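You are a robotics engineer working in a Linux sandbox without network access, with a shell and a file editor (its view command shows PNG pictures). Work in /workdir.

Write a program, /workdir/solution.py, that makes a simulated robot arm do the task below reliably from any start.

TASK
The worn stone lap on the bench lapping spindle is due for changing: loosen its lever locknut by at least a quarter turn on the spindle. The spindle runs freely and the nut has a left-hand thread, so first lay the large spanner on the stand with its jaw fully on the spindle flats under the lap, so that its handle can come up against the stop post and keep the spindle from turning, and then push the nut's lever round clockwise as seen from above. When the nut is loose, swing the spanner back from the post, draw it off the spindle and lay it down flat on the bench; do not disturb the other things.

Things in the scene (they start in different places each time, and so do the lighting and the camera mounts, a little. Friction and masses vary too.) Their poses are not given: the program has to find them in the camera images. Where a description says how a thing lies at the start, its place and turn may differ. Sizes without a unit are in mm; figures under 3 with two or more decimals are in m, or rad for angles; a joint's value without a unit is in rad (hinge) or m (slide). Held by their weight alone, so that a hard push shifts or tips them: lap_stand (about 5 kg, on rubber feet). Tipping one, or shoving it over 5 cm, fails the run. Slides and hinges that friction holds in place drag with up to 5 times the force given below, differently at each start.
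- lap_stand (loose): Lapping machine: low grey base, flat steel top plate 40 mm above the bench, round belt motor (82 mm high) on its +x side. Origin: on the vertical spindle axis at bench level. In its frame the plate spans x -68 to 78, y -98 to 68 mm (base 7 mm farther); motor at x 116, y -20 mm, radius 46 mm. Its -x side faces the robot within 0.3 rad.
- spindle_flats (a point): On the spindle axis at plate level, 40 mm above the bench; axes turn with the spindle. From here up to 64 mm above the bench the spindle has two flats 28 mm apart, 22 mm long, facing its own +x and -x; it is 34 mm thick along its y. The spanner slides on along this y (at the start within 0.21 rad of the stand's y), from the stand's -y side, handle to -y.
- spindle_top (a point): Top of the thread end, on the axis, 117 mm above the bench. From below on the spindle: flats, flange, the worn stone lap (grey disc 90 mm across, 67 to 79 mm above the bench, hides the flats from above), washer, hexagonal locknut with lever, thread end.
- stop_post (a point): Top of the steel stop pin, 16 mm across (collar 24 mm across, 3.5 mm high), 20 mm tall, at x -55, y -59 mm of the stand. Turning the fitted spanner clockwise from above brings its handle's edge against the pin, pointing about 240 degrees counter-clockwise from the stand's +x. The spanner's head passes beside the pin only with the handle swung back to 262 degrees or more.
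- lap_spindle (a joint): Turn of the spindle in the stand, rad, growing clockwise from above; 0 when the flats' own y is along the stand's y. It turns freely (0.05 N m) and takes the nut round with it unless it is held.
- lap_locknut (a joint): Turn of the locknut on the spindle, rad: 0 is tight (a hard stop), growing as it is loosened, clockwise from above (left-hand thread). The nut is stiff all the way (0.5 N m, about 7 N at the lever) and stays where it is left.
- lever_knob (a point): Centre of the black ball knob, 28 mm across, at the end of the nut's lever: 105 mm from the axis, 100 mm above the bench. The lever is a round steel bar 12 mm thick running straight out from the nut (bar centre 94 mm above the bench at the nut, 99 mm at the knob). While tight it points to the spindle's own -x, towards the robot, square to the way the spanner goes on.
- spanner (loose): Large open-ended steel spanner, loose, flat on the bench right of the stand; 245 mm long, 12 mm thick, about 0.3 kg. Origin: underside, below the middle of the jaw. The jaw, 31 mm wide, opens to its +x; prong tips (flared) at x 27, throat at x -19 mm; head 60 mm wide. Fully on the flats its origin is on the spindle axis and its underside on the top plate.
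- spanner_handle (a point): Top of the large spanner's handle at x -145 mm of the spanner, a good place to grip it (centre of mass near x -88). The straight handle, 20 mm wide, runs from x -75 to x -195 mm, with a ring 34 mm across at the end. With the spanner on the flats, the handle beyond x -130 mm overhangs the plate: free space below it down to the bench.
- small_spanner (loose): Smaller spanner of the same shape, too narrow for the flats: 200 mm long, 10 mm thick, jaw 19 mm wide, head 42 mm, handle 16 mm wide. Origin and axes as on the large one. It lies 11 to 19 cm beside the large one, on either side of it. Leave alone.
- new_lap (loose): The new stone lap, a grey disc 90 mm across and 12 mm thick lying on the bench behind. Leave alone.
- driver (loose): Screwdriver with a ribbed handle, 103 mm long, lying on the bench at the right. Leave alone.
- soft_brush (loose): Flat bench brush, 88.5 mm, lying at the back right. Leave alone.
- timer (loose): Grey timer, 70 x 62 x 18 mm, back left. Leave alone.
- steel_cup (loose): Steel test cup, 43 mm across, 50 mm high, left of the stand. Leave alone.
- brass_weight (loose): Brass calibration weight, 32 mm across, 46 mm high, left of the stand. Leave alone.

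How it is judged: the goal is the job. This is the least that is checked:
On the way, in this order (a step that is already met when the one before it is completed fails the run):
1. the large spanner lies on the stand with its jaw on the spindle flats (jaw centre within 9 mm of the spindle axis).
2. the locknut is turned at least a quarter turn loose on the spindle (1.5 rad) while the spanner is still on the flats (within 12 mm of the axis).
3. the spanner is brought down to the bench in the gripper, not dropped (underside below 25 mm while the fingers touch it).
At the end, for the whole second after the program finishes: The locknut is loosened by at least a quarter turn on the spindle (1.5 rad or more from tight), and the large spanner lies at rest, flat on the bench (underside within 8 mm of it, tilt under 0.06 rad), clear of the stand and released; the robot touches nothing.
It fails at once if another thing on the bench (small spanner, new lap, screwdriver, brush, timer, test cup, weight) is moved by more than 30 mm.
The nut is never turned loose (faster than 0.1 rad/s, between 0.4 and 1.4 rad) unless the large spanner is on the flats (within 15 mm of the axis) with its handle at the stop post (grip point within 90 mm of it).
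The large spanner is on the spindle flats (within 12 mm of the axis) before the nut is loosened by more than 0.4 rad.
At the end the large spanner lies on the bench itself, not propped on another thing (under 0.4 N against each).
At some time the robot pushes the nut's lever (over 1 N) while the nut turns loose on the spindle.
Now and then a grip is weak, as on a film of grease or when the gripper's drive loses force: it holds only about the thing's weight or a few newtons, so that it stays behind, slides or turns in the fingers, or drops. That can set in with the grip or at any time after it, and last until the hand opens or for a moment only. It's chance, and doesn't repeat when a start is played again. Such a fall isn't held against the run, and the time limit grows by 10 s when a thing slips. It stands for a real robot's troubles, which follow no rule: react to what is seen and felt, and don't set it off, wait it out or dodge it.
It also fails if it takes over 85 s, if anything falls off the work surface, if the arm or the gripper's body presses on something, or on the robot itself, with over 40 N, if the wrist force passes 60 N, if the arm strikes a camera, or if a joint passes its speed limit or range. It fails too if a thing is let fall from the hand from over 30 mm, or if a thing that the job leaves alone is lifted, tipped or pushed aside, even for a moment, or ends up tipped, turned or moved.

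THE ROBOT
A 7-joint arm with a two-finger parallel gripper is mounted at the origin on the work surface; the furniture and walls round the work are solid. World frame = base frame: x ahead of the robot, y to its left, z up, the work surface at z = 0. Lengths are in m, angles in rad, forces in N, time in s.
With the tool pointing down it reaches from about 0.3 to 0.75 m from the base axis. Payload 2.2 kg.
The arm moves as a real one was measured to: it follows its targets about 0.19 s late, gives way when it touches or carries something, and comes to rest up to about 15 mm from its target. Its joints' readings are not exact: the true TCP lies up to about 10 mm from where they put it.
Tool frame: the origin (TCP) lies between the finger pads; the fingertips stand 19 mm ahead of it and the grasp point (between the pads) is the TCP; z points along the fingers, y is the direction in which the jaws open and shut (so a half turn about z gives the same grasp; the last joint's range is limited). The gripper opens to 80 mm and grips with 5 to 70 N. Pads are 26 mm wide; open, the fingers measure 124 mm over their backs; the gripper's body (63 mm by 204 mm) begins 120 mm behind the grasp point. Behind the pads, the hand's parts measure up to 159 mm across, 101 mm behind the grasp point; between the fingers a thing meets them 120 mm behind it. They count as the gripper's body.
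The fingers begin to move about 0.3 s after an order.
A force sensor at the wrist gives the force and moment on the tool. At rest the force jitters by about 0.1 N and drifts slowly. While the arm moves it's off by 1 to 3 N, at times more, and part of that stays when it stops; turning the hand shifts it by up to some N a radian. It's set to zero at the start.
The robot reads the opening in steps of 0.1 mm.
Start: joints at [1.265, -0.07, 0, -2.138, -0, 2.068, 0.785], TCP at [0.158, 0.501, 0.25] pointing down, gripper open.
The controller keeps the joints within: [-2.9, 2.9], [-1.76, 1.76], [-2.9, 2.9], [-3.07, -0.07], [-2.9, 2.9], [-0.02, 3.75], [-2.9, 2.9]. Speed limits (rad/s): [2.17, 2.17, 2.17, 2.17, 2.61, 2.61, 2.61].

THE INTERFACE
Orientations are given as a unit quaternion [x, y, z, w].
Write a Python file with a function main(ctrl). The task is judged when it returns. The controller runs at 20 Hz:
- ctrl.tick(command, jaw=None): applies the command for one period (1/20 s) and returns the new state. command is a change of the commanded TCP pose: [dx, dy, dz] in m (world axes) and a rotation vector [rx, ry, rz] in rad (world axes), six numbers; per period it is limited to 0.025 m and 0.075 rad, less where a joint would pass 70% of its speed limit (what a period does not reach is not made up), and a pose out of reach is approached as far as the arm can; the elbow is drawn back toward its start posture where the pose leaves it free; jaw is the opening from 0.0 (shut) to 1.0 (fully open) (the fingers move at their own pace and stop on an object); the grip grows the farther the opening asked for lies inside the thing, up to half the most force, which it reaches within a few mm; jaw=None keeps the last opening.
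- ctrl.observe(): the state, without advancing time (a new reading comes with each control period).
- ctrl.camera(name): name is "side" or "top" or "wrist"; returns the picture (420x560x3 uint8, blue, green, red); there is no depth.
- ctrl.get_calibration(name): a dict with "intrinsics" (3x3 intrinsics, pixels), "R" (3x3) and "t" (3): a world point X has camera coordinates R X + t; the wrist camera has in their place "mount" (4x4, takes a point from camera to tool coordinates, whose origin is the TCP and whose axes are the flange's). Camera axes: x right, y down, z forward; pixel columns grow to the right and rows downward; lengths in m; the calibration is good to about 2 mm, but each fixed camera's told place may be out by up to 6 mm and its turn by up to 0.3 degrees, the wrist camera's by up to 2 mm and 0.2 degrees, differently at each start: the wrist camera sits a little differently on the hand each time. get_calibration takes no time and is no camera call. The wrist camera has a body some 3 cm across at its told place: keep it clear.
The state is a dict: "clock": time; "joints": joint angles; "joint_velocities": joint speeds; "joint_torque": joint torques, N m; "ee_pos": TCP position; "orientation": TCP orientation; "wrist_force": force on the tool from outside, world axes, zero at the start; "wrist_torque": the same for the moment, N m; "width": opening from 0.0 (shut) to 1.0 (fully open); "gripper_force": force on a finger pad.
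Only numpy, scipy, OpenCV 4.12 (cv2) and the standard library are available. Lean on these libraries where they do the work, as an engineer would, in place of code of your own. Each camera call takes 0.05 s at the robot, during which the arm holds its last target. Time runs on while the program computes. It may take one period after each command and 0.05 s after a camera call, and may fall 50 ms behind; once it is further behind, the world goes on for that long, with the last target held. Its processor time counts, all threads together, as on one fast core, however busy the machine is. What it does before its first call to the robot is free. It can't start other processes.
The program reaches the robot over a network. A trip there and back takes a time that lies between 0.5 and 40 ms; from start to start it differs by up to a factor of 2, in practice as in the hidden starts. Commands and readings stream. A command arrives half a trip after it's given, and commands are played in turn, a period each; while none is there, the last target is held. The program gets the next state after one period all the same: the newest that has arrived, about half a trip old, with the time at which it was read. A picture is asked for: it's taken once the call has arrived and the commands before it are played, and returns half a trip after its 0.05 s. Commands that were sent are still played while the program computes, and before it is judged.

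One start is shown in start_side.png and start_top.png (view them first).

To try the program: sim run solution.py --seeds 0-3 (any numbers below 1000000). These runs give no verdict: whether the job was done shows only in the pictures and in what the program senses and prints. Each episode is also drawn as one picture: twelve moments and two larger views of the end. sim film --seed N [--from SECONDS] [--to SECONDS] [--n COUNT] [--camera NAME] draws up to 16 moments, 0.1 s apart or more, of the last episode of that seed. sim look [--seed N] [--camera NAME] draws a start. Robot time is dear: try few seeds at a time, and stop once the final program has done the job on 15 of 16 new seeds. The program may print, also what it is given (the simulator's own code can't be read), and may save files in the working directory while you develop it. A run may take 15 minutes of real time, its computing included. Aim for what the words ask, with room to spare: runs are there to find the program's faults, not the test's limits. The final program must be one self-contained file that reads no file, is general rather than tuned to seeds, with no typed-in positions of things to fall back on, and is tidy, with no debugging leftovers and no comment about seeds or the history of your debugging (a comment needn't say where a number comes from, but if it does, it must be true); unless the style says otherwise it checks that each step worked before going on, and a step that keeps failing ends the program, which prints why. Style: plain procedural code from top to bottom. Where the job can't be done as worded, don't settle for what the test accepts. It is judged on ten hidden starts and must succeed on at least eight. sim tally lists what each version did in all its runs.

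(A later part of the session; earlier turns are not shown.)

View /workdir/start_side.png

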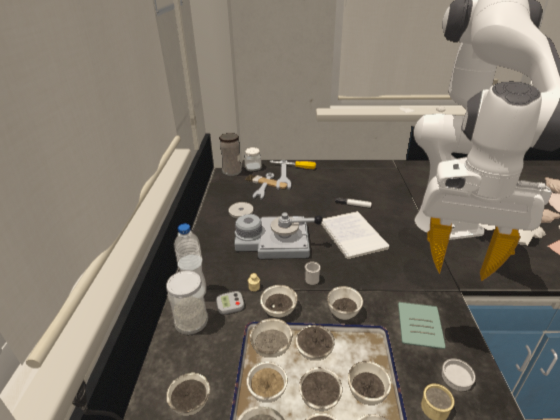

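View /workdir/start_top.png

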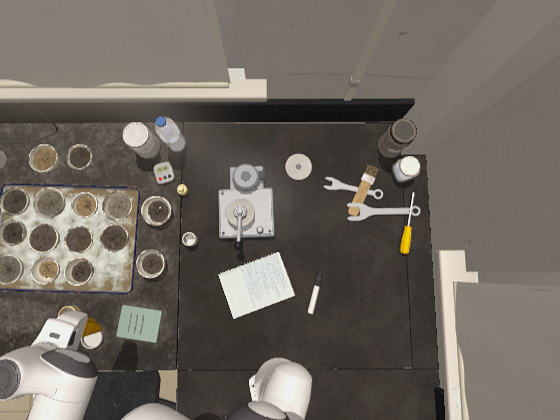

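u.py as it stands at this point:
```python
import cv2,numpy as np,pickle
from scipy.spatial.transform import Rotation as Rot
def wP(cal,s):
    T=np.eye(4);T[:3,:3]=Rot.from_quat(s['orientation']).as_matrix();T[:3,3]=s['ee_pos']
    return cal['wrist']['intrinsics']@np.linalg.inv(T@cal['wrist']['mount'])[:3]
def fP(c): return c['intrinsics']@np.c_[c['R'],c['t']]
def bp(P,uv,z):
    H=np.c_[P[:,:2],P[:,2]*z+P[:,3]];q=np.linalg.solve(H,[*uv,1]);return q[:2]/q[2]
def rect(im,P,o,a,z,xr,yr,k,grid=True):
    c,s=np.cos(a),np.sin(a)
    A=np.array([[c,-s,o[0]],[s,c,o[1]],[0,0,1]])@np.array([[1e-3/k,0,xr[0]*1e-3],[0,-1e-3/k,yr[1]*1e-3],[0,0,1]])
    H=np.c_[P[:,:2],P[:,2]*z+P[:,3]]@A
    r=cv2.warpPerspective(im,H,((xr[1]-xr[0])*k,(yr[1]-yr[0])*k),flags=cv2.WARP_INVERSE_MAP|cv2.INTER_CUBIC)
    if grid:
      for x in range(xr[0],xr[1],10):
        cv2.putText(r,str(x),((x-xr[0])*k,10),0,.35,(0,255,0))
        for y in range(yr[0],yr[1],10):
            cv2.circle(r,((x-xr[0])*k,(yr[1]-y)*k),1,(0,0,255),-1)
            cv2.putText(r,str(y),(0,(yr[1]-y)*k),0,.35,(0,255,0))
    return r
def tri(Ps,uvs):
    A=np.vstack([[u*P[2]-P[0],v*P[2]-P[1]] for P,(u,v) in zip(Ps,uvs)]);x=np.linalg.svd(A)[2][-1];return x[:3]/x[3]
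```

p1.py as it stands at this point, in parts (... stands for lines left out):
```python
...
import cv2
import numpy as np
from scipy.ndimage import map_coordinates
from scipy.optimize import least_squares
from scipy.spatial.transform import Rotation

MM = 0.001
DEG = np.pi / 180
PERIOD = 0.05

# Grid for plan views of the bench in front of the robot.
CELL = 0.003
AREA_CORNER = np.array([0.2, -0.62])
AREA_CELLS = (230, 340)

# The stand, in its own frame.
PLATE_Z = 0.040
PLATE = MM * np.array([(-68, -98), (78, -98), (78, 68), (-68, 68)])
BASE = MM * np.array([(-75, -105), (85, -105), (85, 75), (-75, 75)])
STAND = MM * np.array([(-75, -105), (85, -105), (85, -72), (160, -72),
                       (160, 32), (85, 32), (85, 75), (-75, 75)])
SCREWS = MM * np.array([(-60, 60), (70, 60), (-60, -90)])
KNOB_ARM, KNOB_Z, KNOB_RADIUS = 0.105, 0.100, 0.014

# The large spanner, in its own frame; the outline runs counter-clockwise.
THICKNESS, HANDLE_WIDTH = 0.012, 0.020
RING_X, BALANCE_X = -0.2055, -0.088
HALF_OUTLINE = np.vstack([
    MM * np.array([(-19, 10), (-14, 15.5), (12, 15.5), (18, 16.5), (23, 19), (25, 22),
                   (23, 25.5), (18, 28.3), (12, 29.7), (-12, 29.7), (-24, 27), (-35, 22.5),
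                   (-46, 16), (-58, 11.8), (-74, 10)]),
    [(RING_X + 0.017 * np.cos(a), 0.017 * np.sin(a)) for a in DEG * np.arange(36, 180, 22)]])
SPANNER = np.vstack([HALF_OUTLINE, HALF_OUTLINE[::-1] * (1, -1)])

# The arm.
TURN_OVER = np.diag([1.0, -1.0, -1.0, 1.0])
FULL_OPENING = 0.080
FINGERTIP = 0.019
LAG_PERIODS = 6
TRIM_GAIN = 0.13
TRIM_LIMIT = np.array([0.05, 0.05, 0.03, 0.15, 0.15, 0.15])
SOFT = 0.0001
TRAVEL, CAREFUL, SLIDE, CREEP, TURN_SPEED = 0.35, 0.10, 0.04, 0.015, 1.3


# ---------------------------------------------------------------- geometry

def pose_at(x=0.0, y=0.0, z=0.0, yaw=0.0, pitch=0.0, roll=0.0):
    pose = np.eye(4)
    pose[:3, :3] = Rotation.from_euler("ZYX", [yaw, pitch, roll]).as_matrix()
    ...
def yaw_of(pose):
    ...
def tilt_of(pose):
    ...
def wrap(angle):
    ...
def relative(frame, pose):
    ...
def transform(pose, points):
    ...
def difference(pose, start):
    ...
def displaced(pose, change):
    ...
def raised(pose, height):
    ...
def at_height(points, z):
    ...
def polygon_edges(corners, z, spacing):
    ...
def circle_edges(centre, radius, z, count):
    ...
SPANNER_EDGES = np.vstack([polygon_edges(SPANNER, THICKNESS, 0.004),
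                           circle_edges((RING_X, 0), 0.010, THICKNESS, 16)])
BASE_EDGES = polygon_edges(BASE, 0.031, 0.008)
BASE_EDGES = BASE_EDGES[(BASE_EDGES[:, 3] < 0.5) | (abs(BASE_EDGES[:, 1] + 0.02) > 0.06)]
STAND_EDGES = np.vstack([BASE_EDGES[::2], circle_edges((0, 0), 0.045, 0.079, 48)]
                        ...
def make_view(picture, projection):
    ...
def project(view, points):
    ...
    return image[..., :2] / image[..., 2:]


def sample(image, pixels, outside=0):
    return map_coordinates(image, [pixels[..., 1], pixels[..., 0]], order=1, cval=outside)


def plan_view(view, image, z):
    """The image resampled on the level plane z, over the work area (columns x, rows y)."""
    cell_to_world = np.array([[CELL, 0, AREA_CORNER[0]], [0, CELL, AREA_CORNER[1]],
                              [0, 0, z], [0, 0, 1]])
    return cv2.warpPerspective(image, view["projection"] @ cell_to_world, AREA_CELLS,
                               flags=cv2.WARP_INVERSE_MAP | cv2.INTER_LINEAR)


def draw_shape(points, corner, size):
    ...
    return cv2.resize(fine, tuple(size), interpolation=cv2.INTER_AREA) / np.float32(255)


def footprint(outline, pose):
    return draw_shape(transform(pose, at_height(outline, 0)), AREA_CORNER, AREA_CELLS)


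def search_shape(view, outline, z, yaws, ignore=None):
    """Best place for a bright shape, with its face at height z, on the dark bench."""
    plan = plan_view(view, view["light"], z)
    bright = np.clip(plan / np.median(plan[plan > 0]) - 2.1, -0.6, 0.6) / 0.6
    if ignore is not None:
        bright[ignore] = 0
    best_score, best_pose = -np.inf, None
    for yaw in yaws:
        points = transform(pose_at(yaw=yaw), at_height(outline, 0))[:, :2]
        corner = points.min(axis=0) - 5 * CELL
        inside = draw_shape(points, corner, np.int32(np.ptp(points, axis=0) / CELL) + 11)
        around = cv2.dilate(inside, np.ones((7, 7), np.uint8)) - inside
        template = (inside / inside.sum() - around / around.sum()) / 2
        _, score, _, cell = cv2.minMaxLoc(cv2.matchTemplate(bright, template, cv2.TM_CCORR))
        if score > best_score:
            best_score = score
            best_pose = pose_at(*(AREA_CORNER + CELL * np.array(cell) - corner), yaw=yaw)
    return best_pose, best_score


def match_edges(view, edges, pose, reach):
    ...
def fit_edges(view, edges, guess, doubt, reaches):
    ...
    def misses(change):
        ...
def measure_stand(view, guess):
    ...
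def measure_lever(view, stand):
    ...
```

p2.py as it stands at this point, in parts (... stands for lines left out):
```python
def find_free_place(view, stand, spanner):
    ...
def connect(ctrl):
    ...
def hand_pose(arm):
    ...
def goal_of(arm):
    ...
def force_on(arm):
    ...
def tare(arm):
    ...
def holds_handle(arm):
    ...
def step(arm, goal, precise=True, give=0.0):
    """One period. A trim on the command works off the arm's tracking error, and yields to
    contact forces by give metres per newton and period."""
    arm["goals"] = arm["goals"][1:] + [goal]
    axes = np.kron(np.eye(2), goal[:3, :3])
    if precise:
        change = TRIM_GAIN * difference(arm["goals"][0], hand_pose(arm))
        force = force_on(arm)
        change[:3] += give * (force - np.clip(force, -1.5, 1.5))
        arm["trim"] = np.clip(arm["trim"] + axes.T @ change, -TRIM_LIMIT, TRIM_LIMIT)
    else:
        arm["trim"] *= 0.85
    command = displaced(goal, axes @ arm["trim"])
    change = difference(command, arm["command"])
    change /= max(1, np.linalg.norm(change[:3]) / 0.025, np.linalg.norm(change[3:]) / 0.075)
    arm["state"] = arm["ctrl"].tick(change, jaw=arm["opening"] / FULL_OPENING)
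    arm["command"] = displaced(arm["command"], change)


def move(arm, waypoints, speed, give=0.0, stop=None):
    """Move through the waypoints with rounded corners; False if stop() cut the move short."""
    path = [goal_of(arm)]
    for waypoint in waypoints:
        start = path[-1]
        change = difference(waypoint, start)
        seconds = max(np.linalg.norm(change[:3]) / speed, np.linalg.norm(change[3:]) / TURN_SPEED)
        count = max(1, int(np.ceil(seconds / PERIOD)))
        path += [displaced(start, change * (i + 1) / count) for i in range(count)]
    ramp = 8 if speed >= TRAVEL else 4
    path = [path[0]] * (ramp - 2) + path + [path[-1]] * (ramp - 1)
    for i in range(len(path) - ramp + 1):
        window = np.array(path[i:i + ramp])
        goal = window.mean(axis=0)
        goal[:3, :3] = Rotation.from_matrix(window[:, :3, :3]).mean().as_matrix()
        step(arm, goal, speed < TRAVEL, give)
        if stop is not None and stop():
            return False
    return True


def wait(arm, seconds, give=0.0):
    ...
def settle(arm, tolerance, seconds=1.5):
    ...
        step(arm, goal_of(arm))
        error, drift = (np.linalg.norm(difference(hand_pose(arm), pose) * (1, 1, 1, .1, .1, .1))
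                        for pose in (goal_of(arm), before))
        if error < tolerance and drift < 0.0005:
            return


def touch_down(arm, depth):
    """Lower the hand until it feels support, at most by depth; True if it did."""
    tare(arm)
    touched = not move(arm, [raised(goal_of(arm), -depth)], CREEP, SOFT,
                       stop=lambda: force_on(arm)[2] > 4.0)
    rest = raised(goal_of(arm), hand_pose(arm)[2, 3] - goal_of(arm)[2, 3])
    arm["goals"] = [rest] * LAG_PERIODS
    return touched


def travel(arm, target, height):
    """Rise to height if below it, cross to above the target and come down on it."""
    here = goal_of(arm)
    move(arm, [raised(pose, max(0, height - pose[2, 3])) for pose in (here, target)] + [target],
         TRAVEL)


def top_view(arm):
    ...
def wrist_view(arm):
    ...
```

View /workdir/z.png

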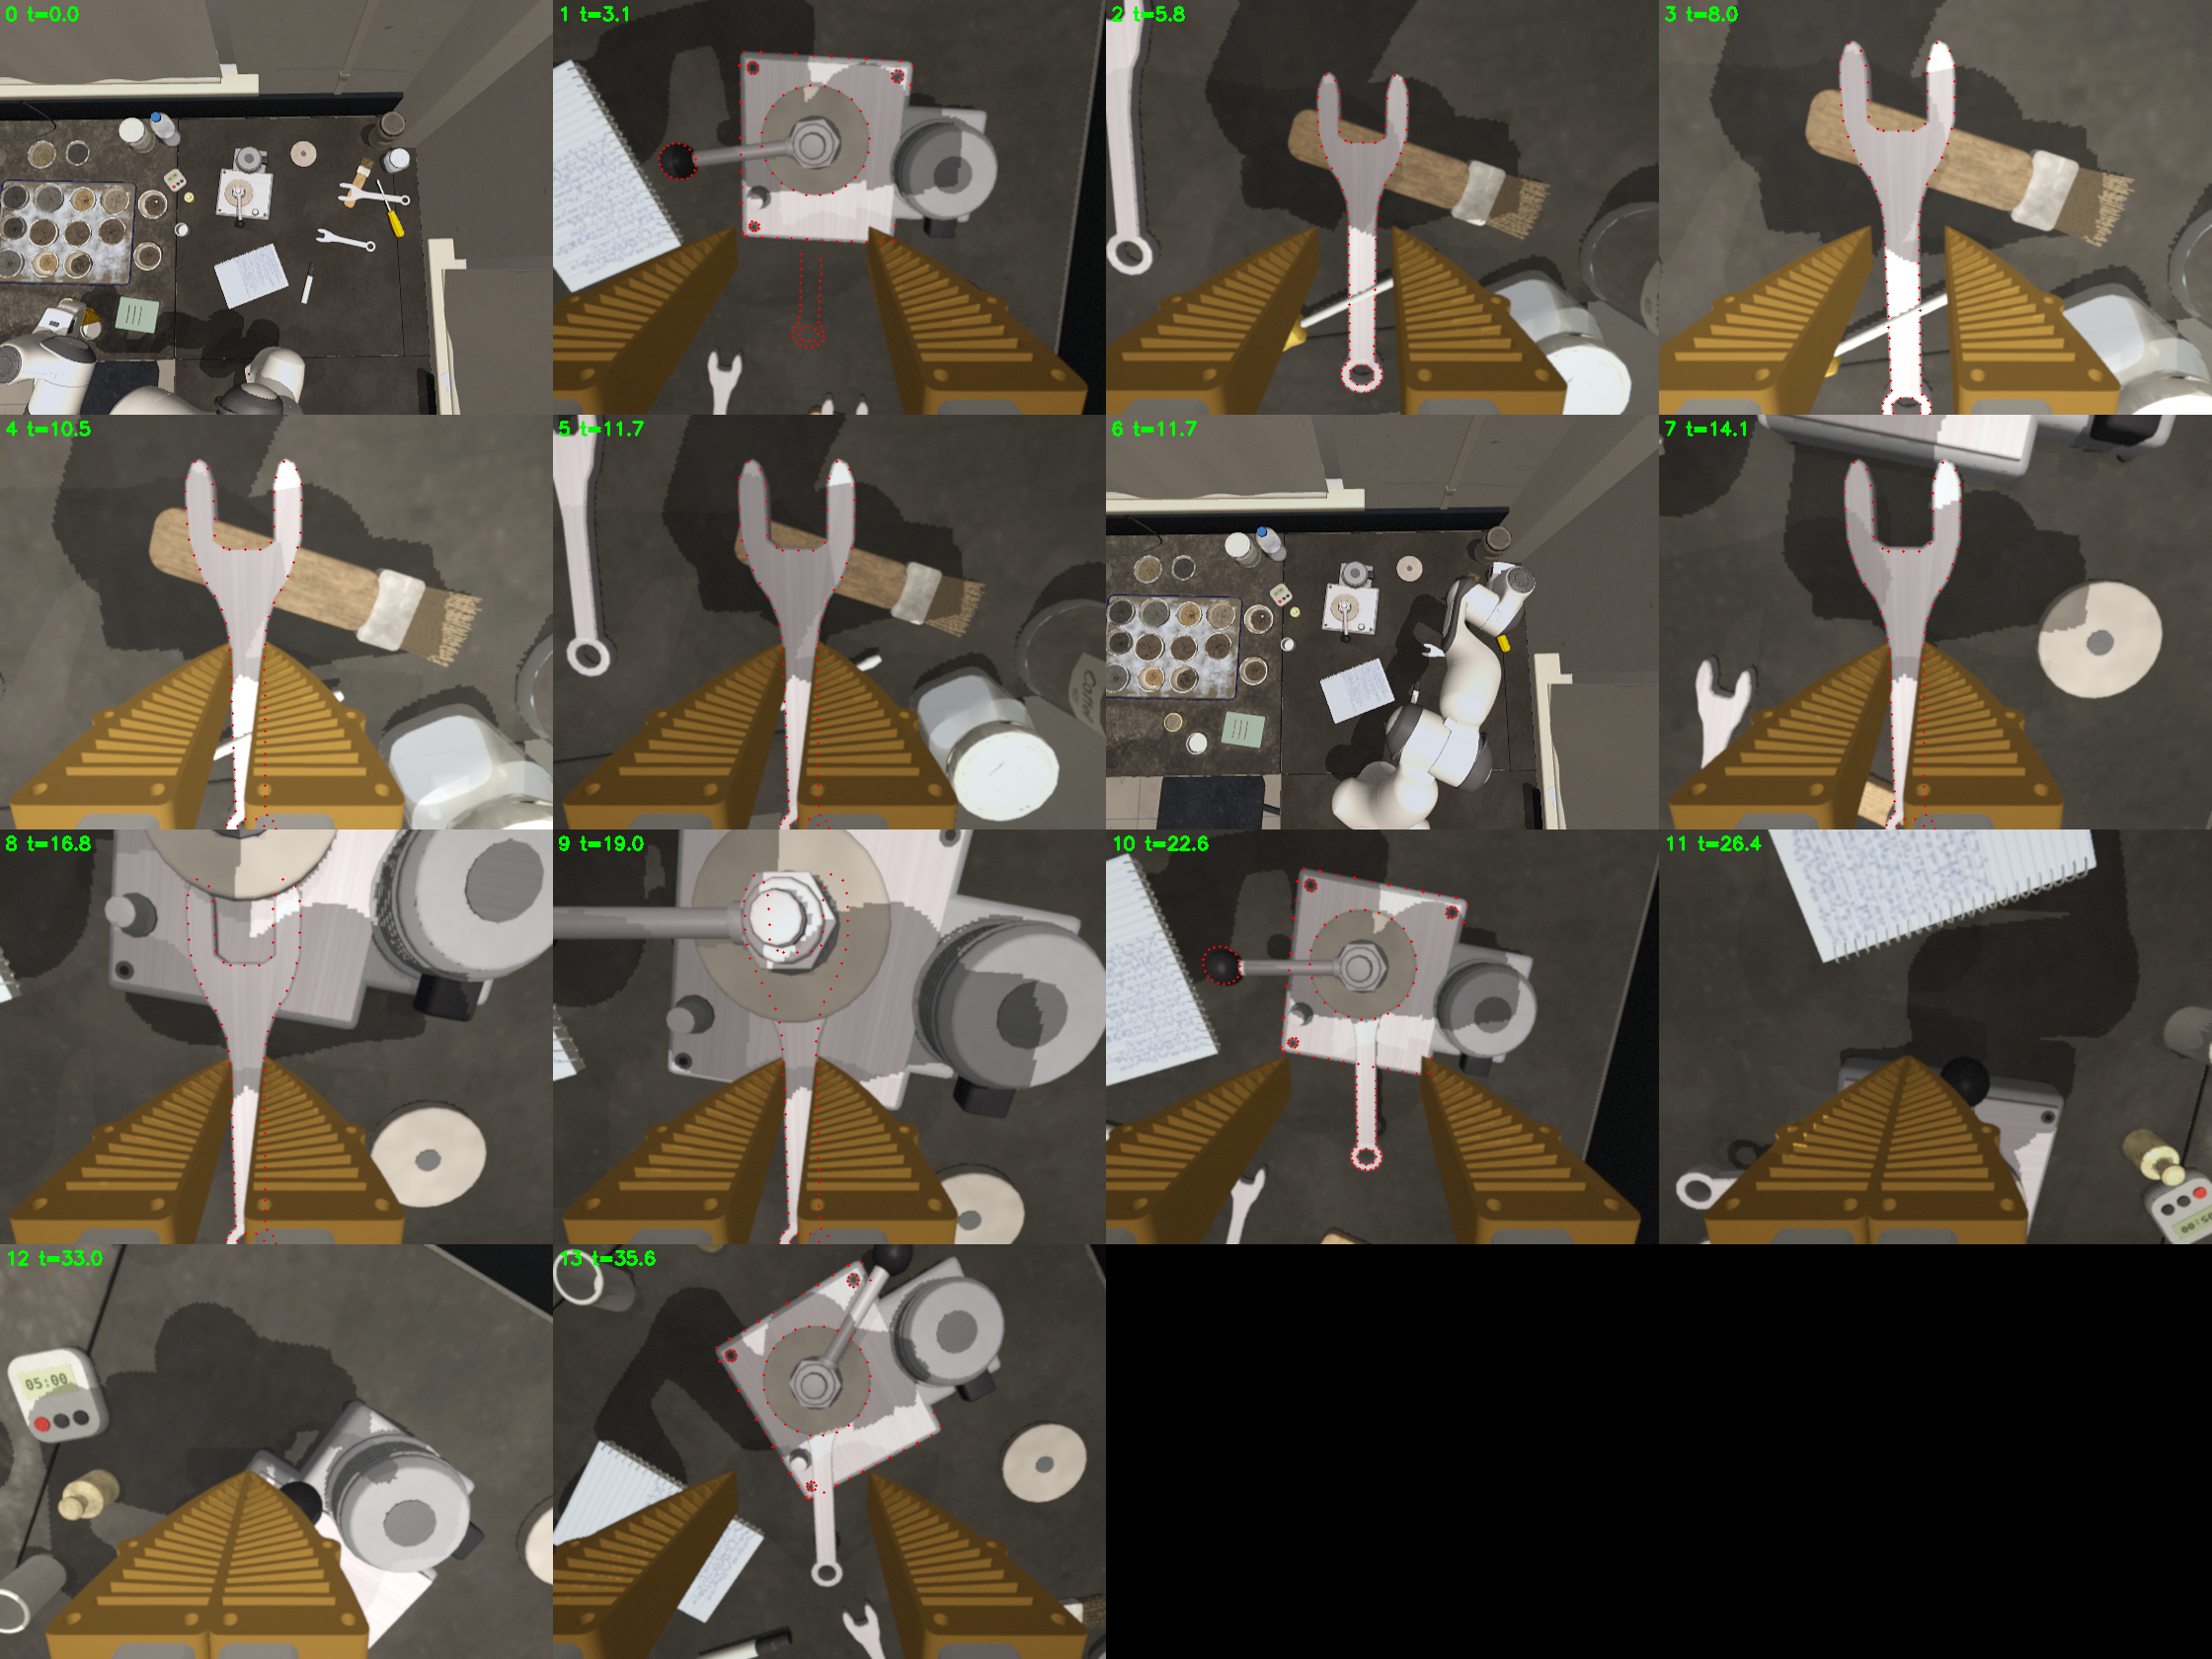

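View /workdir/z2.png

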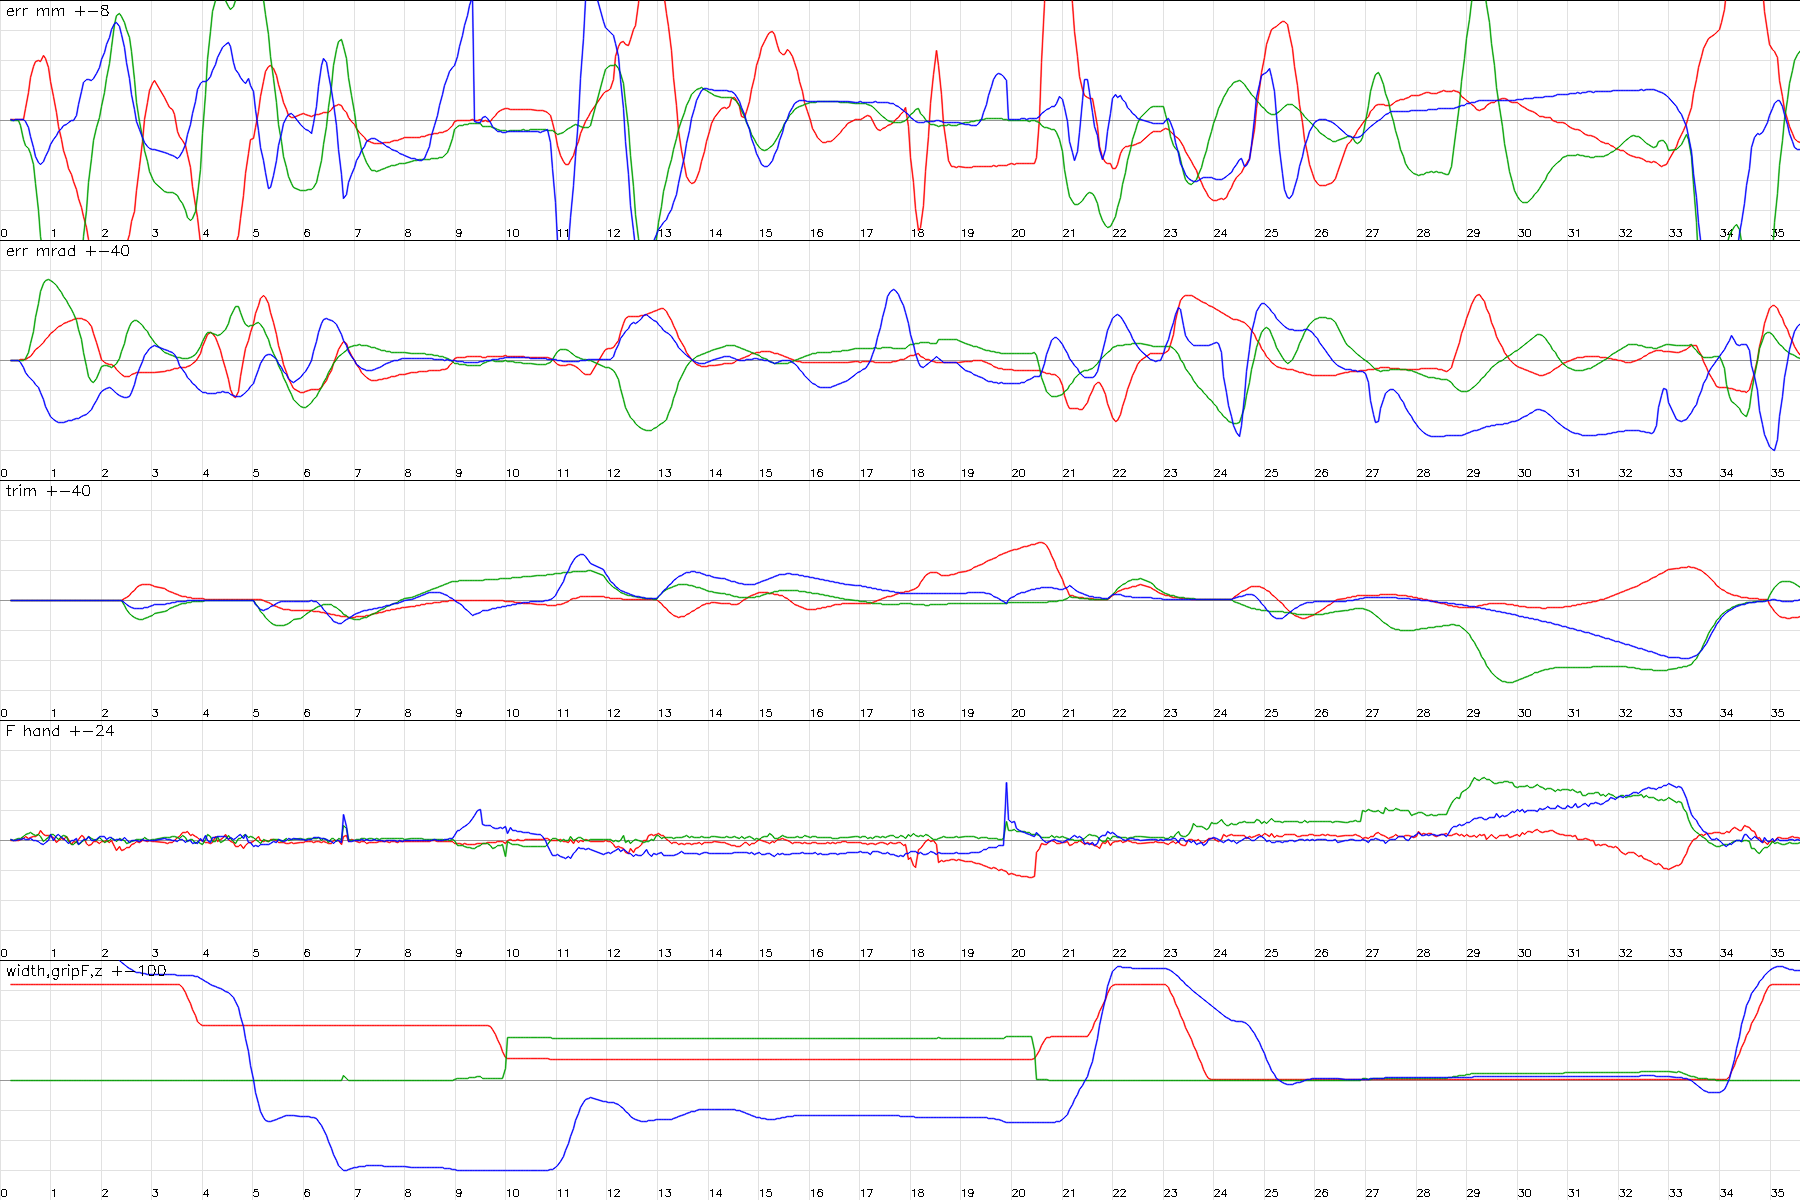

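```bash
cd /workdir; python3 -c "
from u import *;from p1 import *
np.set_printoptions(precision=1,suppress=True)
L=pickle.load(open('d/c990.pkl','rb'));st=L['fits'][-1][3][0];print(st[:3,3]*1e3,yaw_of(st)/DEG)
for s,g,h,tr,ta in L['log']:
  if 26.7<s['clock']<27.1 or 28.3<s['clock']<29.5 or 32.9<s['clock']<33:
    r=relative(st,h);print(round(s['clock'],2),round(np.arctan2(r[1,3],r[0,3])/DEG%360-11.8,1),round(np.hypot(*r[:2,3])*1e3,1),h[:3,:3].T@(s['wrist_force']-ta))
v=make_view(*L['pics'][-1][1:])
sp,q=fit_edges(v,SPANNER_EDGES[SPANNER_EDGES[:,0]<-.12],st@pose_at(z=.04,yaw=60*DEG),(.005,.003,.001,.03),(16,8,3));r=relative(st,sp);print(r[:3,3]*1e3,yaw_of(r)/DEG,q)
k=np.linalg.solve(st,np.r_[bp(v['projection'],(341,10),.103),.103,1]);print(np.arctan2(k[1],k[0])/DEG)
for i in (2,5):print(i,[bp(L['pics'][i][2],uv,.016) for uv in [(330,247)]])
a=np.hstack([cv2.resize(L['pics'][i][1][190:260,370:430],None,fx=6,fy=6) for i in (0,6)]);cv2.imwrite('z.png',a)
"
```

View /workdir/z.png

```text
[577.4  99.5   3.4] -8.673084470624445
26.75 195.9 110.2 [0.2 0.1 0.6]
26.8 195.7 110.3 [0.5 0.2 0.3]
26.85 195.3 110.3 [0.2 0.1 0.3]
26.9 194.6 110.2 [0.  0.1 0.3]
26.95 193.7 109.9 [-0.3  2.3  0.6]
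27.0 192.9 109.7 [-0.1  2.1  0.3]
27.05 192.0 109.5 [-0.3  2.4  0. ]
28.35 154.6 109.0 [2.4 1.6 1.5]
28.4 153.3 109.1 [2.2 1.5 1.4]
28.45 151.9 109.1 [2.4 1.7 1.3]
28.5 150.6 109.1 [2.8 1.8 1.6]
28.55 149.2 109.2 [2.9 1.8 1.5]
28.6 147.8 109.2 [3.2 1.8 1.2]
28.65 146.5 109.3 [2.9 2.9 1.8]
28.7 145.4 109.4 [2.8 4.1 2.7]
28.75 144.7 109.6 [3.2 4.7 3.1]
28.8 144.1 109.7 [3.5 5.5 3.2]
28.85 143.6 110.0 [3.  5.3 3.5]
28.9 143.0 110.2 [3.3 6.5 3.4]
28.95 142.5 110.4 [3.  7.  3.6]
29.0 141.8 110.6 [3.4 7.3 4. ]
29.05 141.2 110.8 [3.2 8.  4. ]
29.1 140.4 110.9 [3.2 8.7 4.3]
29.15 139.6 111.1 [3.4 9.8 4.8]
29.2 138.6 111.2 [3.1 9.6 4.8]
29.25 137.4 111.2 [3.9 9.4 4.9]
29.3 135.9 111.1 [3.6 9.9 4.9]
29.35 134.2 111.0 [ 3.8 10.1  4.6]
29.4 132.3 110.9 [3.  9.7 4.7]
29.45 130.4 110.7 [3.5 9.8 5. ]
32.95 35.1 104.4 [-3.6 11.2 11.4]
[ 1.3  1.5 39.9] 62.68712845280792 1.0
29.944717375961353
2 [array([ 0.6, -0.4])]
5 [array([ 0.6, -0.4])]
```

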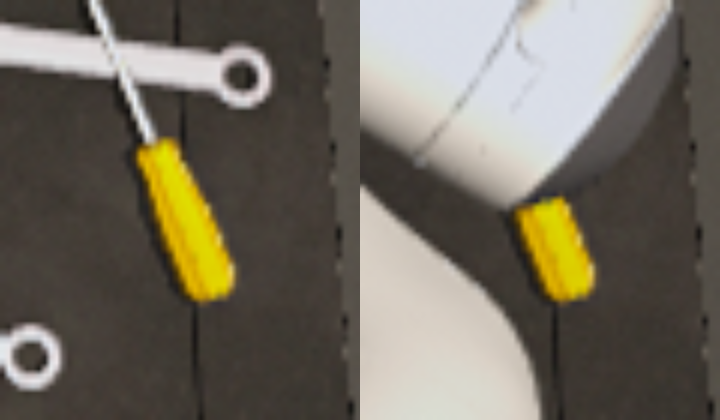

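```bash
cd /workdir; python3 - <<'E'
a=open('p1.py').read(); b=open('p2.py').read()
def rep(s,x,y):
    assert x in s,x
    return s.replace(x,y)
a=rep(a,'''KNOB_ARM, KNOB_Z, KNOB_RADIUS = 0.105, 0.100, 0.014
''','''POST = MM * np.array([-55, -59, 50])
KNOB_ARM, KNOB_Z, KNOB_RADIUS = 0.105, 0.100, 0.014

# Directions of the spanner's handle and of the lever, counter-clockwise from the stand's +x.
HANDLE_AT_POST, HANDLE_PASSES_POST, HANDLE_SWUNG_BACK = 242 * DEG, 264 * DEG, 270 * DEG
LEVER_AIM = 30 * DEG
JAW_PLAY = 12 * DEG
''')
a=rep(a,'''SPANNER = np.vstack([HALF_OUTLINE, HALF_OUTLINE[::-1] * (1, -1)])
''','''SPANNER = np.vstack([HALF_OUTLINE, HALF_OUTLINE[::-1] * (1, -1)])
SPANNER_TAIL = np.vstack([(-0.1, 0.01), SPANNER[SPANNER[:, 0] < -0.1], (-0.1, -0.01)])

# Handling the spanner.
GRIP_OPENING = 0.038
HOVER = 0.006  # above the plate, while it slides on or off
STAND_OFF = 0.145  # from the jaw to the spindle, with the prongs clear of the stand
CARRY_Z, CLEAR_Z, LOOK_Z = 0.08, 0.15, 0.20  # heights of the hand
''')
a=rep(a,"FINGERTIP = 0.019","FINGERTIP, FINGER_BACK = 0.019, 0.017")
a=rep(a,'''    if ignore is not None:
        bright[ignore] = 0
''','''    bright *= plan_view(view, 1 - view["hidden"], z)
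''')
a=rep(a,", yaws, ignore=None)",", yaws)")
a=rep(a,'''def plan_view(''','''def without_stand(view, stand):
    """The view with the stand masked out: steel on steel shows no reliable edges."""
    hidden = view["hidden"].copy()
    for z in (0.0, 0.02, 0.045):
        outline = project(view, transform(stand, at_height(STAND, z)))
        cv2.fillPoly(hidden, [np.int32(outline)], 1)
    return dict(view, hidden=hidden)


def plan_view(''')
a+='''

def resting_pose(stand, level, ring_z):
    """The level pose with its ring end at ring_z, leaning on the plate's edge if it
    reaches over it."""
    pitch = 0.0
    for x in np.arange(RING_X + 0.05, 0.025, 0.002):
        point = (relative(stand, level) @ pose_at(x))[:2, 3]
        if np.all(point > PLATE[0]) and np.all(point < PLATE[2]):
            pitch = -np.arctan2(PLATE_Z - ring_z, x - RING_X)
            break
    return level @ pose_at(RING_X, z=stand[2, 3] + ring_z, pitch=pitch) @ pose_at(-RING_X)


def measure_spanner(view, stand, guess):
    """The spanner's pose: near the guess, or else wherever it shows on the bench or on the
    stand. None if it isn't seen."""
    view = without_stand(view, stand)
    best, agree = fit_edges(view, SPANNER_EDGES, guess, (0.01, 0.01, 0.002, 0.05), (24, 12, 6, 3))
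    if agree > 0.85 and abs(best[2, 3] - guess[2, 3]) < 0.008:
        return best
    best, best_agree = None, 0.6
    yaws = yaw_of(guess) + DEG * np.arange(-48, 49, 4)
    for ring_z in (0.0, 0.013, 0.027, PLATE_Z):
        level, _ = search_shape(view, SPANNER_TAIL, stand[2, 3] + ring_z + THICKNESS, yaws)
        start = resting_pose(stand, level, ring_z)
        pose, agree = fit_edges(view, SPANNER_EDGES, start, (0.01, 0.01, 0.002, 0.05, 0.01),
                                (12, 6, 3))
        if agree > best_agree and abs(pose[2, 3] - start[2, 3]) < 0.012:
            best, best_agree = pose, agree
    return best
'''
b=rep(b,b[b.index('def step('):b.index('    command = displaced(goal')],'''def step(arm, goal, gain=TRIM_GAIN, give=0.0):
    """One period. A trim on the command works off the arm's tracking error, and yields to
    contact forces by give metres per newton, along the hand's axes."""
    arm["goals"] = arm["goals"][1:] + [goal]
    axes = np.kron(np.eye(2), goal[:3, :3])
    force = goal[:3, :3].T @ force_on(arm)
    arm["trim"] += gain * axes.T @ difference(arm["goals"][0], hand_pose(arm))
    arm["trim"][:3] += give * (force - np.clip(force, -1.5, 1.5))
    arm["trim"] = np.clip(arm["trim"], -TRIM_LIMIT, TRIM_LIMIT)
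''')
b=rep(b,"step(arm, goal, speed < TRAVEL, give)","step(arm, goal, gain, give)")
b=rep(b,"ramp = 8 if speed >= TRAVEL else 4","ramp, gain = (8, TRIM_GAIN / 2) if speed >= TRAVEL else (5, TRIM_GAIN)")
b=rep(b,b[b.index('def touch_down('):b.index('def travel(')],'''def stay_here(arm):
    """Take the hand's present place as the goal, leaving the command as it is."""
    goal = goal_of(arm).copy()
    goal[:3, 3] = hand_pose(arm)[:3, 3]
    arm["goals"] = [goal] * LAG_PERIODS
    arm["trim"][:3] = goal[:3, :3].T @ (arm["command"][:3, 3] - goal[:3, 3])


def ease_off(arm, seconds):
    """Stay in place and let the contact forces die away."""
    stay_here(arm)
    wait(arm, seconds, 3 * SOFT)


def touch_down(arm, depth):
    """Lower the hand until it feels support, at most by depth; True if it did."""
    start = force_on(arm)[2]
    reached = move(arm, [raised(goal_of(arm), -depth)], CREEP,
                   stop=lambda: force_on(arm)[2] > max(start, 0) + 3.5)
    stay_here(arm)
    return not reached


''')
c='''

# ---------------------------------------------------------------- steps of the job
# A step that goes wrong raises RuntimeError. A "grip" is the spanner's pose in the hand.

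def require(condition, trouble):
    if not condition:
        raise RuntimeError(trouble)


def on_flats(stand, handle):
    return stand @ pose_at(z=PLATE_Z, yaw=handle - np.pi)


def handle_direction(stand, spanner):
    return yaw_of(relative(stand, spanner)) + np.pi


def jaw_distance(stand, spanner):
    return np.linalg.norm(relative(stand, spanner)[:2, 3])


def lies_on_bench(stand, spanner):
    return relative(stand, spanner)[2, 3] < 0.02


def is_fitted(stand, spanner, tolerance):
    return jaw_distance(stand, spanner) < tolerance and tilt_of(spanner) < 0.05


def hand_for(spanner, grip):
    return spanner @ np.linalg.inv(grip)


def look_down_on(arm, spanner, x):
    """Wrist picture from above the given point of a spanner pose, between open fingers."""
    if goal_of(arm)[2, 3] < CARRY_Z + 0.02:
        move(arm, [raised(goal_of(arm), 0.035)], 2 * CAREFUL)
    arm["opening"] = FULL_OPENING
    travel(arm, pose_at(*(spanner @ pose_at(x))[:2, 3], LOOK_Z, yaw_of(spanner)), CLEAR_Z)
    settle(arm, 0.01)
    return wrist_view(arm)


def look_at_stand(arm, scene, handle):
    view = look_down_on(arm, on_flats(scene["stand"], handle), -0.035)
    stand, agree = measure_stand(view, scene["stand"])
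    if agree < 0.6:
        yaws = yaw_of(scene["stand"]) + np.arange(-0.4, 0.41, 0.05)
        stand, agree = measure_stand(view, search_shape(view, STAND, PLATE_Z, yaws)[0])
    require(agree >= 0.6, "the wrist camera can't make out the stand")
    lever = measure_lever(view, stand)
    require(lever is not None, "the wrist camera can't make out the lever")
    scene.update(stand=stand, lever=wrap(lever - np.pi / 2) + np.pi / 2)
    return view


def locate_spanner(arm, scene):
    """Measure the spanner where it was last known to be, else search the whole bench."""
    guess = scene["spanner"]
    if jaw_distance(scene["stand"], guess) < 0.04:
        view = look_at_stand(arm, scene, handle_direction(scene["stand"], guess))
    else:
        view = look_down_on(arm, guess, BALANCE_X)
    spanner = measure_spanner(view, scene["stand"], guess)
    if spanner is None:
        travel(arm, OUT_OF_VIEW, LOOK_Z)
        view = without_stand(top_view(arm), scene["stand"])
        guess, score = search_shape(view, SPANNER, THICKNESS, DEG * np.arange(0, 360, 3))
        require(score > 0.3, "the spanner is not in sight")
        guess = raised(guess, scene["stand"][2, 3])
        spanner = measure_spanner(look_down_on(arm, guess, BALANCE_X), scene["stand"], guess)
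    require(spanner is not None, "the wrist camera can't make out the spanner")
    scene["spanner"] = spanner


def close_on_handle(arm, scene, x):
    """Grip the handle at x with the fingertips just above its underside; returns the grip."""
    stand, spanner = scene["stand"], scene["spanner"]
    arm["opening"] = GRIP_OPENING
    if relative(spanner, goal_of(arm))[2, 3] > 0.08:
        move(arm, [spanner @ pose_at(x, z=FINGERTIP + 0.035)], TRAVEL)
        settle(arm, 0.004)
        closer, agree = fit_edges(without_stand(wrist_view(arm), stand), SPANNER_EDGES, spanner,
                                  (0.002, 0.003, 0.002, 0.01), (10, 5, 3))
        if agree > 0.7:
            spanner = scene["spanner"] = closer
    tare(arm)
    clear = move(arm, [spanner @ pose_at(x, z=FINGERTIP + 0.007)], 0.06, SOFT,
                 stop=lambda: np.linalg.norm(force_on(arm)) > 12)
    require(clear, "the fingers met something on the way to the handle")
    touch_down(arm, 0.022 if tilt_of(spanner) < 0.05 and x >= BALANCE_X else 0.006)
    arm["opening"] = 0.0
    ease_off(arm, 0.75)
    require(holds_handle(arm), "the fingers did not close on the handle")
    return relative(hand_pose(arm), spanner)


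def release(arm):
    arm["opening"] = GRIP_OPENING
    ease_off(arm, 0.6)


def carry(arm, scene, grip, poses, speed, give=0.0):
    """Take the held spanner through the poses; False if it came up against something."""
    def stop():
        return not holds_handle(arm) or np.linalg.norm(force_on(arm)) > 16

    arrived = move(arm, [hand_for(pose, grip) for pose in poses], speed, give, stop)
    scene["spanner"] = hand_pose(arm) @ grip
    require(holds_handle(arm), "the spanner slipped out of the fingers")
    return arrived


def check_grip(arm, grip):
    """Measure how the spanner really sits in the hand."""
    settle(arm, 0.006)
    view = wrist_view(arm)
    spanner, agree = fit_edges(view, SPANNER_EDGES, hand_pose(arm) @ grip,
                               (0.005, 0.003, 0.002, 0.03, 0.03), (20, 8, 3))
    seen = relative(hand_pose(arm), spanner)
    require(holds_handle(arm), "the spanner slipped out of the fingers")
    require(agree > 0.6 and tilt_of(seen) < 0.08 and abs(seen[2, 3] - grip[2, 3]) < 0.007,
            "the spanner shifted in the fingers")
    return seen


def swing_back(arm, scene):
    """Turn the fitted spanner away from the post, holding it outside the post's reach."""
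    stand = scene["stand"]
    grip = close_on_handle(arm, scene, -0.125)
    start = relative(stand, scene["spanner"])
    turns = np.linspace(0, HANDLE_SWUNG_BACK - handle_direction(stand, scene["spanner"]), 6)
    poses = [stand @ pose_at(z=MM, yaw=turn) @ start for turn in turns[1:]]
    require(carry(arm, scene, grip, poses, 0.07, SOFT), "the spanner won't swing back")
    wait(arm, 0.3, SOFT)
    scene["spanner"] = poses[-1]
    release(arm)
    spanner, agree = fit_edges(without_stand(wrist_view(arm), stand), SPANNER_EDGES, poses[-1],
                               (0.005, 0.005, 0.002, 0.03), (16, 6, 3))
    require(agree > 0.6 and is_fitted(stand, spanner, 0.01)
            and handle_direction(stand, spanner) > HANDLE_PASSES_POST,
            "the spanner did not swing back cleanly")
    scene["spanner"] = spanner


def take_spanner(arm, scene):
    """Pick the spanner up from the bench or draw it off the stand; returns the grip."""
    stand = scene["stand"]
    if (jaw_distance(stand, scene["spanner"]) < 0.035
            and handle_direction(stand, scene["spanner"]) < HANDLE_PASSES_POST - 3 * DEG):
        swing_back(arm, scene)
    post = transform(relative(scene["spanner"], stand), POST)
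    beside_post = abs(post[0] - BALANCE_X) < 0.03 and abs(post[1]) < 0.04
    grip = close_on_handle(arm, scene, post[0] - 0.035 if beside_post else BALANCE_X)
    spanner = scene["spanner"]
    level = pose_at(*spanner[:2, 3], stand[2, 3] + PLATE_Z + HOVER, yaw_of(spanner))
    if lies_on_bench(stand, spanner):
        free = carry(arm, scene, grip, [level], CAREFUL)
    else:
        way_out = max(0, STAND_OFF - jaw_distance(stand, spanner))
        free = (carry(arm, scene, grip, [level], CREEP)
                and carry(arm, scene, grip, [level @ pose_at(-way_out / 4)], SLIDE, SOFT_LEVEL)
                and carry(arm, scene, grip, [level @ pose_at(-way_out)], CAREFUL, SOFT_LEVEL))
    require(free, "the spanner is caught on something")
    return check_grip(arm, grip)


def set_down(arm, scene, grip, place):
    """Lower the held spanner onto the bench at place and let go."""
    move(arm, [hand_for(raised(place, 0.012), grip)], CAREFUL, stop=lambda: force_on(arm)[2] > 8)
    wait(arm, 0.25, SOFT)
    supported = touch_down(arm, 0.035)
    scene["spanner"] = place
    require(supported, "no support was felt under the spanner")
    release(arm)


def fit_spanner(arm, scene):
    """Lay the spanner on the plate with its jaw fully on the flats."""
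    if jaw_distance(scene["stand"], scene["spanner"]) >= 0.04:
        look_at_stand(arm, scene, HANDLE_SWUNG_BACK)
    if lies_on_bench(scene["stand"], scene["spanner"]):
        scene["spanner"] = on_bench(scene["stand"], scene["spanner"])
    locate_spanner(arm, scene)
    if is_fitted(scene["stand"], scene["spanner"], 0.006):
        return
    seat = on_flats(scene["stand"], max(scene["lever"] + np.pi / 2, HANDLE_PASSES_POST))
    grip = take_spanner(arm, scene)

    start = seat @ pose_at(-STAND_OFF, z=HOVER + 0.006)
    path = [raised(scene["spanner"], 0.015), raised(start, 0.01), start]
    require(carry(arm, scene, grip, path, TRAVEL), "the spanner met something on its way")
    grip = check_grip(arm, grip)

    # Slide on until the throat touches the spindle, then lower the spanner onto the plate.
    arm["tare"][:2] = arm["state"]["wrist_force"][:2]
    if (carry(arm, scene, grip, [seat @ pose_at(-0.075, z=HOVER)], CAREFUL, SOFT_LEVEL)
            and carry(arm, scene, grip, [seat @ pose_at(0.004, z=HOVER)], SLIDE, SOFT_LEVEL)):
        wait(arm, 0.5, SOFT_LEVEL)
    scene["spanner"] = hand_pose(arm) @ grip
    require(relative(seat, scene["spanner"])[0, 3] > -0.005, "the jaw did not slide onto the flats")
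    stay_here(arm)
    require(touch_down(arm, 0.025), "no support was felt under the spanner")
    release(arm)

    scene["spanner"] = seat
    locate_spanner(arm, scene)
    require(is_fitted(scene["stand"], scene["spanner"], 0.006), "the jaw is not fully on the flats")


def on_bench(stand, spanner):
    return pose_at(*spanner[:2, 3], stand[2, 3], yaw_of(spanner))


def behind_knob(stand, lever, gap=0.0):
    """Hand pose with the back of the shut fingers to the knob, within the last joint's range."""
    pose = stand @ pose_at(yaw=lever) @ pose_at(KNOB_ARM, KNOB_RADIUS + FINGER_BACK + gap, KNOB_Z)
    return pose @ pose_at(z=-0.003, yaw=min(0, np.pi - lever - yaw_of(stand)))


def loosen_nut(arm, scene):
    """Push the knob clockwise: the spanner comes up against the post, then the nut turns."""
    stand, lever = scene["stand"], scene["lever"]
    require(is_fitted(stand, scene["spanner"], 0.009), "the spanner has come off the flats")
    arm["opening"] = 0.0
    travel(arm, raised(behind_knob(stand, lever, 0.014), 0.05), CLEAR_Z)
    move(arm, [behind_knob(stand, lever, 0.014)], CAREFUL)
    settle(arm, 0.005)
    tare(arm)
    arc = [behind_knob(stand, angle) for angle in np.linspace(lever, LEVER_AIM, 20)]
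    move(arm, arc, 0.07, SOFT_ACROSS, stop=lambda: np.linalg.norm(force_on(arm)) > 45)
    wait(arm, 0.2, SOFT_ACROSS)
    ease_off(arm, 0.3)
    move(arm, [goal_of(arm) @ pose_at(y=0.015)], CAREFUL, SOFT)

    scene["spanner"] = on_flats(stand, HANDLE_AT_POST)
    locate_spanner(arm, scene)
    tight = handle_direction(scene["stand"], scene["spanner"]) - np.pi / 2 - JAW_PLAY
    turn = tight - scene["lever"]
    require(turn > np.pi / 2 + 0.08, f"the nut has turned only {turn:.2f} rad")
    print(f"The nut is loose by about {turn:.2f} rad.")


def put_spanner_away(arm, scene):
    """Take the spanner off the spindle and lay it flat on a free part of the bench."""
    grip = take_spanner(arm, scene)
    place = on_bench(scene["stand"], scene["place"])
    path = [raised(scene["spanner"], 0.01), raised(place, PLATE_Z + 0.01), raised(place, 0.03)]
    require(carry(arm, scene, grip, path, TRAVEL), "the spanner met something on its way")
    set_down(arm, scene, grip, place)
    locate_spanner(arm, scene)
    miss = relative(place, scene["spanner"])
    require(np.linalg.norm(miss[:2, 3]) < 0.02 and abs(miss[2, 3]) < 0.008 and tilt_of(miss) < 0.05,
            "the spanner does not lie flat in its place")


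def free_hand(arm, scene):
    """After a failed step, bring what is still held down onto a support and let go."""
    ease_off(arm, 0.2)
    if not holds_handle(arm):
        return
    stand, spanner = scene["stand"], scene["spanner"]
    grip = relative(hand_pose(arm), spanner)
    if jaw_distance(stand, spanner) < 0.008:
        touch_down(arm, 0.025)
        release(arm)
        return
    way_out = max(0, STAND_OFF + 0.015 - jaw_distance(stand, spanner))
    carry(arm, scene, grip, [spanner @ pose_at(-way_out)], CAREFUL, SOFT_LEVEL)
    set_down(arm, scene, grip, on_bench(stand, goal_of(arm) @ grip))


def main(ctrl):
    arm = connect(ctrl)
    view = top_view(arm)
    stand, stand_score = search_shape(view, STAND, PLATE_Z, np.arange(-0.5, 0.51, 0.05))
    spanner, spanner_score = search_shape(view, SPANNER, THICKNESS, DEG * np.arange(0, 360, 3))
    if min(stand_score, spanner_score) < 0.45:
        print("Stopped: the top camera does not show the stand and the large spanner.")
        return
    scene = {"stand": stand, "spanner": spanner, "place": find_free_place(view, stand, spanner)}

    for job in (fit_spanner, loosen_nut, put_spanner_away):
        for attempt in range(ATTEMPTS):
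            try:
                if attempt > 0:
                    free_hand(arm, scene)
                    if job is not fit_spanner:
                        locate_spanner(arm, scene)
                job(arm, scene)
                break
            except RuntimeError as trouble:
                print(f"{job.__name__}, {arm['state']['clock']:.1f} s: {trouble}.")
        else:
            print(f"Stopped: {job.__name__} failed {ATTEMPTS} times.")
            return
    print("Done: the nut is loose and the spanner lies on the bench.")
'''
a=rep(a,"SOFT = 0.0001\n","SOFT = 0.0001\nSOFT_LEVEL, SOFT_ACROSS = SOFT * np.array([1, 1, 0]), SOFT * np.array([0.7, 0, 0.7])\n")
a=rep(a,"PERIOD = 0.05\n","PERIOD = 0.05\nATTEMPTS = 4\n")
c=rep(c,"travel(arm, OUT_OF_VIEW, LOOK_Z)","travel(arm, pose_at(0.35, 0.3, LOOK_Z, np.pi / 2), LOOK_Z)  # out of the top camera's way")
open('solution.py','w').write(a+b+c)
E
sed -i 's/from p1 import/from solution import/' show.py plot.py
cat >> devtail.py <<'E'
def _pv(p): return np.r_[p[:3,3]*1e3,Rotation.from_matrix(p[:3,:3]).as_euler('ZYX',degrees=True)].round(1)
_ls=locate_spanner;_cg=check_grip;_ch=close_on_handle
def locate_spanner(arm,sc):
    _ls(arm,sc);print(round(_now(),1),'loc',_pv(relative(sc['stand'],sc['spanner'])),round(_L['fits'][-1][3][1],2),'stand',_pv(sc['stand'])[:4],'lever',round(sc['lever']/DEG,1))
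def check_grip(arm,g):
    try:return _cg(arm,g)
    finally:print(round(_now(),1),'grip',_pv(g)[:3],_pv(relative(hand_pose(arm),_L['fits'][-1][3][0])),round(_L['fits'][-1][3][1],2),round(arm['state']['gripper_force'],1))
E
cat solution.py devtail.py > dev.py; sim run dev.py --seeds 0-2
```

```text
seed 0: ran (31.52 s, 0.09 s of it while the program computed)
  peaks (forces smoothed over 0.04 s; joint_speed as a share of its limit): {'wrist_N': 5.56, 'joint_speed': 0.37}
  printed:
    log b4d2
    fit_spanner, 3.1 s: the wrist camera can't make out the lever.
    7.6 loc [ 178.8 -293.3    1.   102.     0.     0. ] 0.91 stand [582.1 178.8   5.2 -17.2] lever 237.0
    fit_spanner, 13.3 s: the spanner slipped out of the fingers.
    19.6 loc [ 182.6 -294.4    0.9  101.8    0.     0. ] 0.91 stand [582.6 179.3   5.  -17. ] lever 241.0
    26.6 grip [ 88.3   2.  -18.9] [ 87.5  -0.3 -17.8  -0.2  -1.5   0.3] 0.59 35.0
    fit_spanner, 26.7 s: the spanner shifted in the fingers.
    fit_spanner, 30.2 s: no support was felt under the spanner.
    Stopped: fit_spanner failed 4 times.
seed 1: ran (49.26 s, 0.17 s of it while the program computed)
  peaks (forces smoothed over 0.04 s; joint_speed as a share of its limit): {'wrist_N': 6.89, 'joint_speed': 0.43}
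  printed:
    log baab
    6.1 loc [-110.6 -406.4    0.8   69.3    0.     0. ] 0.98 stand [532.4 187.2   4.1  12.7] lever 184.4
    12.8 grip [ 89.    1.5 -19.8] [ 88.    1.5 -19.1  -0.2  -0.6   0.2] 0.81 35.0
    15.3 grip [ 88.    1.5 -19.1] [ 88.2   1.5 -18.7  -0.1  -0.6   0.2] 0.56 35.0
    fit_spanner, 15.3 s: the spanner shifted in the fingers.
    22.7 loc [  15.7 -159.6    0.8   94.6    0.     0. ] 0.99 stand [533.6 186.8   3.8  12.8] lever 183.8
    29.8 grip [ 87.9   1.2 -19.2] [ 86.5   1.6 -18.7  -0.1  -0.3   0.3] 0.54 35.0
    fit_spanner, 29.8 s: the spanner shifted in the fingers.
    fit_spanner, 33.4 s: no support was felt under the spanner.
    41.1 loc [   8.3 -157.1    0.7   94.4    0.     0. ] 1.0 stand [533.7 186.8   3.7  12.7] lever 184.1
    47.8 grip [ 88.    1.8 -19.8] [ 87.4   1.4 -18.5  -0.2  -0.6   0.3] 0.56 35.0
    fit_spanner, 47.9 s: the spanner shifted in the fingers.
    Stopped: fit_spanner failed 4 times.
seed 2: ran (7.36 s, 0.09 s of it while the program computed)
  peaks (forces smoothed over 0.04 s; joint_speed as a share of its limit): {'wrist_N': 1.7, 'joint_speed': 0.3}
  printed:
    log 055d
    fit_spanner, 2.9 s: the wrist camera can't make out the lever.
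    fit_spanner, 4.4 s: the wrist camera can't make out the lever.
    fit_spanner, 5.2 s: the wrist camera can't make out the lever.
    fit_spanner, 6.0 s: the wrist camera can't make out the lever.
    Stopped: fit_spanner failed 4 times.
seed 0 drawn, picture: /workdir/pics/film_5_0.png
seed 1 drawn, picture: /workdir/pics/film_5_1.png
seed 2 drawn, picture: /workdir/pics/film_5_2.png
3 run
```

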